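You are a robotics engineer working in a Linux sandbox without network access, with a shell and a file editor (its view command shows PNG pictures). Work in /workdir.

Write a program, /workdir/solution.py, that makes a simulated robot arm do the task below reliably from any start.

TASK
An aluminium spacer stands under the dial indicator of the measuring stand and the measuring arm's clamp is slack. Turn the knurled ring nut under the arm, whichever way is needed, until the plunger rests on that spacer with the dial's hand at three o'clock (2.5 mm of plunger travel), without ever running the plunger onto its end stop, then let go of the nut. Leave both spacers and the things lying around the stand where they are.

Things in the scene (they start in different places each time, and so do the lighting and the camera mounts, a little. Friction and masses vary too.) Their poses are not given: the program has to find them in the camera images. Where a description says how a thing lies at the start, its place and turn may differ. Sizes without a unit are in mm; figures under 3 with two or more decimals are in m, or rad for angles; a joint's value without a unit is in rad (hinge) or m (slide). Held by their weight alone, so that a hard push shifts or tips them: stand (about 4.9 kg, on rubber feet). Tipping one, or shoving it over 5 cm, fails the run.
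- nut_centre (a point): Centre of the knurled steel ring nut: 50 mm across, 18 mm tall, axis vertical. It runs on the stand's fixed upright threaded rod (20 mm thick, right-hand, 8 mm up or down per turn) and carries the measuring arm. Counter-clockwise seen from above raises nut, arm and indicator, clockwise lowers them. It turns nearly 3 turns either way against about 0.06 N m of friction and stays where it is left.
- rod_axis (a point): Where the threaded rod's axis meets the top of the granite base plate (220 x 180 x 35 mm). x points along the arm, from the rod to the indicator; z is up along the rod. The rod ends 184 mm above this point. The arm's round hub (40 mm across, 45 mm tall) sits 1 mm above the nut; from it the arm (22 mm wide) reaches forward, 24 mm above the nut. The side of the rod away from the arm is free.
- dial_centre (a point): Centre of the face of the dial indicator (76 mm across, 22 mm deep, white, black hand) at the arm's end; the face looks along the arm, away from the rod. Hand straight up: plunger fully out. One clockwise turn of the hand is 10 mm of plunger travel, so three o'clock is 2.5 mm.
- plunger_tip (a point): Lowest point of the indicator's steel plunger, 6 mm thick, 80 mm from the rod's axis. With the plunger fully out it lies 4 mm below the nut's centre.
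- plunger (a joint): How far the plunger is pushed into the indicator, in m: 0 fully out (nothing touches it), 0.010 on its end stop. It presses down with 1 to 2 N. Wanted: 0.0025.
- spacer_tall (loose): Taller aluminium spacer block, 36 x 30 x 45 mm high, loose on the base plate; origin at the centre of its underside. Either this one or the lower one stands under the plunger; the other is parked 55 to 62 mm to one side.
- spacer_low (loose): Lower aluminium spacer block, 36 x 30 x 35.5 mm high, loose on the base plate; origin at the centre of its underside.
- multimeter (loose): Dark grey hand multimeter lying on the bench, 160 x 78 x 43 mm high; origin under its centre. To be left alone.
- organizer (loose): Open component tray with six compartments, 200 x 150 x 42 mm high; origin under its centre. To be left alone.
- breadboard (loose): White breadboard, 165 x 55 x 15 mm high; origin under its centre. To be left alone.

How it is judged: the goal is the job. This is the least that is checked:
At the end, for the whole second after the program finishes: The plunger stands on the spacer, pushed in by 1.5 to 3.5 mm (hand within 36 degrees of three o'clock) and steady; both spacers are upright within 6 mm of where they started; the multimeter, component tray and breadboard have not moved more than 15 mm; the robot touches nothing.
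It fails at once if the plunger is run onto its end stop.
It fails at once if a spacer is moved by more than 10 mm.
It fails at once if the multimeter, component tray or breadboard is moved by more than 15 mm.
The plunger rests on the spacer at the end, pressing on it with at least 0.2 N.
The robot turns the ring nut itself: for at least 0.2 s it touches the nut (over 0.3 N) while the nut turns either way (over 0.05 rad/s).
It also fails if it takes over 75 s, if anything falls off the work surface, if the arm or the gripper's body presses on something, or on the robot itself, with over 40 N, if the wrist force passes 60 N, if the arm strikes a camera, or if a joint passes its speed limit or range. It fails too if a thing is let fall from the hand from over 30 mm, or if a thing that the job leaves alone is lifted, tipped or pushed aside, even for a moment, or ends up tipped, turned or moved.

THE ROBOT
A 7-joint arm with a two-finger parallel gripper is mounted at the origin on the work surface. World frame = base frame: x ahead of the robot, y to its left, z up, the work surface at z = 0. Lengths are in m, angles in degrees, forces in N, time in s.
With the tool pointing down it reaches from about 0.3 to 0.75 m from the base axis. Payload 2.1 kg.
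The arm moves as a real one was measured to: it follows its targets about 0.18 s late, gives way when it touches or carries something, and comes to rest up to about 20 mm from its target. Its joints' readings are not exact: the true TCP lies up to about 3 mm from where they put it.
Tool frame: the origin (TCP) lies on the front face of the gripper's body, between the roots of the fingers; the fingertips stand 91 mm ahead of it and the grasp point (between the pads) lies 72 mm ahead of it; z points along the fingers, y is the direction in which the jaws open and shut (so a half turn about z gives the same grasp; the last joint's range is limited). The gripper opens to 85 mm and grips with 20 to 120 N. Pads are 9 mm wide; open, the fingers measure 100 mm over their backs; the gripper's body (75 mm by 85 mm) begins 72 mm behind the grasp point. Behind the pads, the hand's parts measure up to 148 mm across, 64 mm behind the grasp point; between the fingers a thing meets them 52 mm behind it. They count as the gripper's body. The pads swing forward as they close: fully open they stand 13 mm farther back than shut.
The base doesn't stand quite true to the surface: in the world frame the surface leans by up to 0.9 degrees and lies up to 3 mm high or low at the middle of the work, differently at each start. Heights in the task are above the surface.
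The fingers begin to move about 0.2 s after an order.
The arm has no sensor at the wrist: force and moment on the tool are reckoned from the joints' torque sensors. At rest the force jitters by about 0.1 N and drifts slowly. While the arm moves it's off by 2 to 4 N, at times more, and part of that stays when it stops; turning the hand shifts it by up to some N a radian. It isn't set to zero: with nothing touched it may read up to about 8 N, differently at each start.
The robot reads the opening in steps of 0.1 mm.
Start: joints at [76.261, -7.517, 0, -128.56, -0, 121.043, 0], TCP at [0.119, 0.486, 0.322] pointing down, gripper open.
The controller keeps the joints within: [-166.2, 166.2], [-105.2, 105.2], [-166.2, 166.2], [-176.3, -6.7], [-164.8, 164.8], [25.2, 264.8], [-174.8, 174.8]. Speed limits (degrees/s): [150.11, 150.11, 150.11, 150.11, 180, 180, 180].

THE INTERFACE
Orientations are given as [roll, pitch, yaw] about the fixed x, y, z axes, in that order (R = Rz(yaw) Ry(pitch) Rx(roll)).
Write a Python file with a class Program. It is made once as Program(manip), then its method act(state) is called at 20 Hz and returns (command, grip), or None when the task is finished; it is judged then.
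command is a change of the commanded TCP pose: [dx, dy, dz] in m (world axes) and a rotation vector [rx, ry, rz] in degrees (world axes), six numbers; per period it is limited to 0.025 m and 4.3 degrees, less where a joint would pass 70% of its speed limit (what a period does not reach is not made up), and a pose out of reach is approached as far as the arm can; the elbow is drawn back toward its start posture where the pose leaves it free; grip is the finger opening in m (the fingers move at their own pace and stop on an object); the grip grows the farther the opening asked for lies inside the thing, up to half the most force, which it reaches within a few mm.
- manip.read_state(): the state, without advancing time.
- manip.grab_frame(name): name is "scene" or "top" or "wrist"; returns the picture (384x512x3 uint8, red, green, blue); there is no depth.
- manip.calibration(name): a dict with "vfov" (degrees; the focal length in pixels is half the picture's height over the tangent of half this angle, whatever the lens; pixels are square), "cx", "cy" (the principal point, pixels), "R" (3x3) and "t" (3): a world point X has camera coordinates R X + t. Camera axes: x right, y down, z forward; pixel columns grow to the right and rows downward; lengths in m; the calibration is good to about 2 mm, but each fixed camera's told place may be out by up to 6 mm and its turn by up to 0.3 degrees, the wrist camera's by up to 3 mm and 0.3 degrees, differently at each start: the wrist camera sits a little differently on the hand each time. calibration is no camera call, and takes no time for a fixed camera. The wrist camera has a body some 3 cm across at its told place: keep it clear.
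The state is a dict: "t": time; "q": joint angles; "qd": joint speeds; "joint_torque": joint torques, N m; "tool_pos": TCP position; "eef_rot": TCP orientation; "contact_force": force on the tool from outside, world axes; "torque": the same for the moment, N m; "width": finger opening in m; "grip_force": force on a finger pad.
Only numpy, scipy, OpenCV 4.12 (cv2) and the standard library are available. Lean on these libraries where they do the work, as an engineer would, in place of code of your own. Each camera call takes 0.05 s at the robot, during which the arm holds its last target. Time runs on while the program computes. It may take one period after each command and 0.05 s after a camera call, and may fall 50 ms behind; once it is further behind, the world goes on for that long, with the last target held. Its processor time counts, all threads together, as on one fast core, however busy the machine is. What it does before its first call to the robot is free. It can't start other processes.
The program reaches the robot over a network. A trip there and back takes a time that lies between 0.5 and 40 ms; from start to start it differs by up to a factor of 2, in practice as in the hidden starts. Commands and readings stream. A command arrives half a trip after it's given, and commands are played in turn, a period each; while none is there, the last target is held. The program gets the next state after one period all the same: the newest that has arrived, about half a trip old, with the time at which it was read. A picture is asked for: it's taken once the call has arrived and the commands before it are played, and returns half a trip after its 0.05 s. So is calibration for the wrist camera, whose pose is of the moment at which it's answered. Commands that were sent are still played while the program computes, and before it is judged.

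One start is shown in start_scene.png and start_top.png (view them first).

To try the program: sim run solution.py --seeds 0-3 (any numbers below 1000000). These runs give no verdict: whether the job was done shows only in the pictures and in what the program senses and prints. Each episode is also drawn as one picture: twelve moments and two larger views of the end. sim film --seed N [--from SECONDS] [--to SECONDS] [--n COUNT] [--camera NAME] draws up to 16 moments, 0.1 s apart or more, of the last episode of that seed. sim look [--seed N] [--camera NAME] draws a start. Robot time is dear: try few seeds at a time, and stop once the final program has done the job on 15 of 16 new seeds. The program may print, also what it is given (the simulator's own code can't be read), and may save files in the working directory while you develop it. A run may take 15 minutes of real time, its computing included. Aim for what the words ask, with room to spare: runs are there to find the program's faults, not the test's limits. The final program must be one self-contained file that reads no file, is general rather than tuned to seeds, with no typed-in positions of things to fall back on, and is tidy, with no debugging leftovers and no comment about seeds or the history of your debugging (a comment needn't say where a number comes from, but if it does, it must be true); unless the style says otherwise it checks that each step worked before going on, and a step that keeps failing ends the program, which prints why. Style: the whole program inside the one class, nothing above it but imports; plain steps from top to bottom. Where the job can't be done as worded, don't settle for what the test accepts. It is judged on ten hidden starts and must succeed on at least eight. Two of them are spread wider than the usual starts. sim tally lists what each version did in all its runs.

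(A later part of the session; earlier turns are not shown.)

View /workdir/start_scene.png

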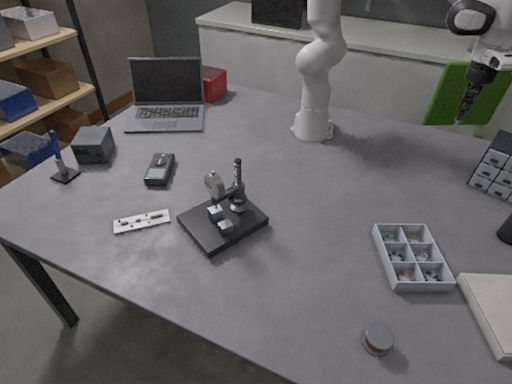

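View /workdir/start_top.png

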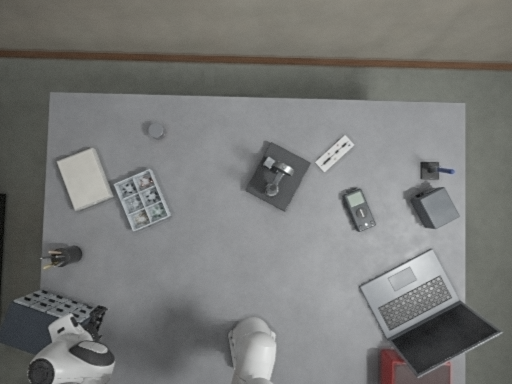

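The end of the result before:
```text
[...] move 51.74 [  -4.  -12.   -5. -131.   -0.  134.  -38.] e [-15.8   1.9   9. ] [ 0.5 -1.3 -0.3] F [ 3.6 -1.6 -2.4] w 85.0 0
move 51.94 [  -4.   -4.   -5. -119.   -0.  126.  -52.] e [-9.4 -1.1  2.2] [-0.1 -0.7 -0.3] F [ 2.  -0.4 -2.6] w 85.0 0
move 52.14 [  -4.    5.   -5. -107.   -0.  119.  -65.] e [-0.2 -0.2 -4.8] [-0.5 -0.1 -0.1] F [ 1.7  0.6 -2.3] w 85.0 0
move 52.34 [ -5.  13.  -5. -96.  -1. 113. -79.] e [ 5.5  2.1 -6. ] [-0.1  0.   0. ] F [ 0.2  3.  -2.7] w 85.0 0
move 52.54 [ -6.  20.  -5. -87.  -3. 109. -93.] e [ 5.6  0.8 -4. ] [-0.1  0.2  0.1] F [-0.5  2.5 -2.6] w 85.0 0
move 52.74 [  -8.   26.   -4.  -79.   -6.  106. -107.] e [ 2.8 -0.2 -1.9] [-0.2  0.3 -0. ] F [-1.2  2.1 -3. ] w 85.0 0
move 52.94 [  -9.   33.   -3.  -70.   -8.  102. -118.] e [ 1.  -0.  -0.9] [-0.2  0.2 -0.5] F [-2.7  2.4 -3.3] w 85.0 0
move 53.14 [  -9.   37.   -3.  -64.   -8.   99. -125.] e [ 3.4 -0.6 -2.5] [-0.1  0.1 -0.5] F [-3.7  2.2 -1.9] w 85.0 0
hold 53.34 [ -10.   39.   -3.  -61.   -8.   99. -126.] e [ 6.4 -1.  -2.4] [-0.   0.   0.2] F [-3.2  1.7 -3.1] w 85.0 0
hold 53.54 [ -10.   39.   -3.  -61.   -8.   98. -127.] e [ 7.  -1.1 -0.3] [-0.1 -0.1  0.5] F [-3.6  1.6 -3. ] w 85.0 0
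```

View /workdir/pics/film_6_0.png

```bash
cd /workdir; sim film --seed 0 --from 11 --to 16 --n 12 --camera wrist
```

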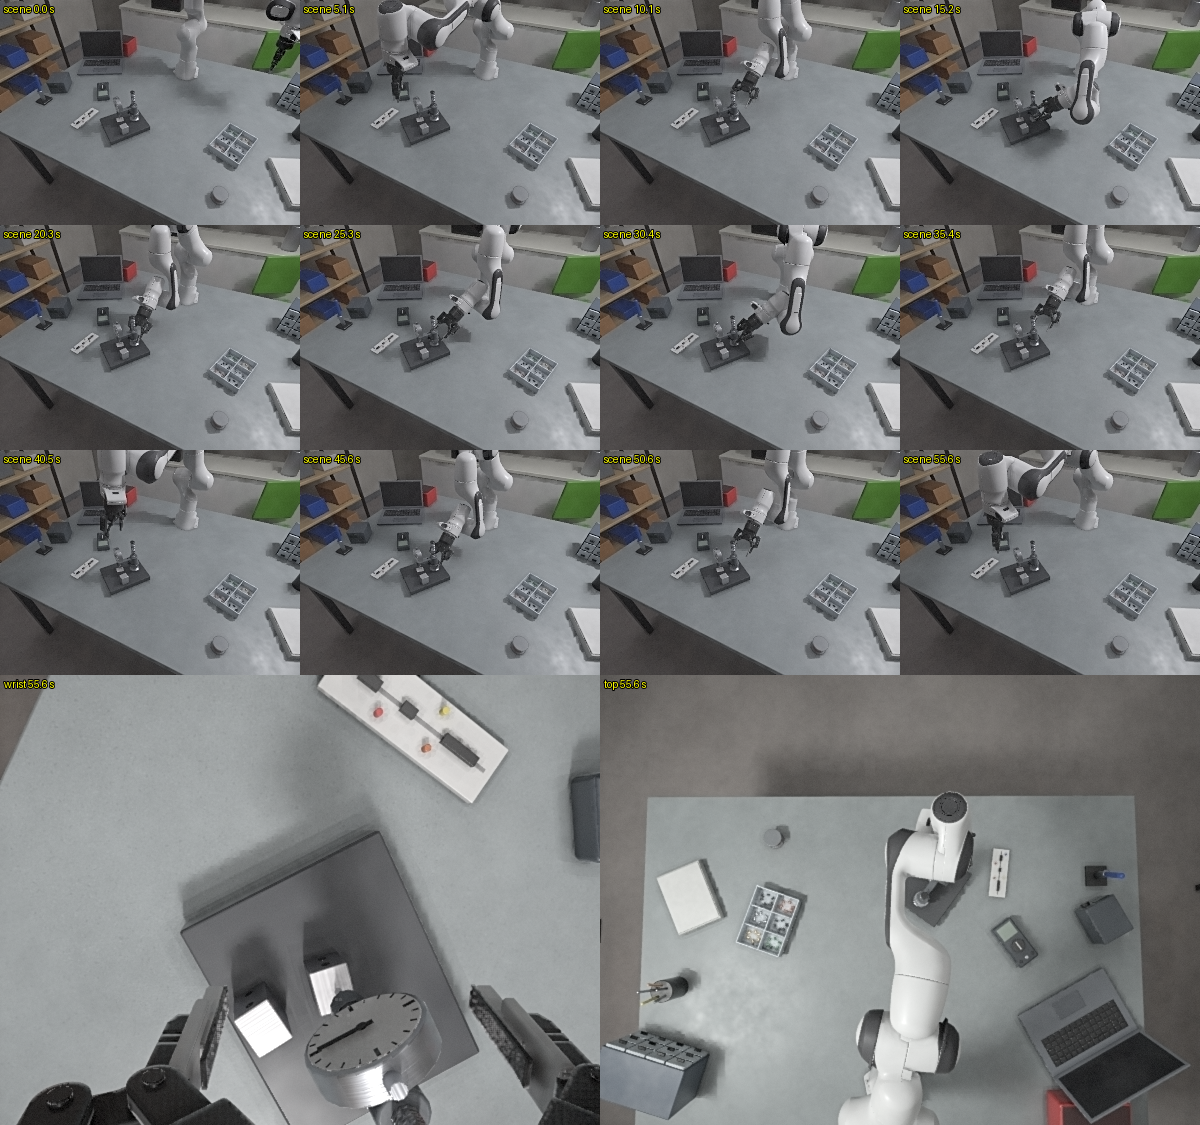

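```text
picture: /workdir/pics/part_0_0.png
```

View /workdir/pics/part_0_0.png

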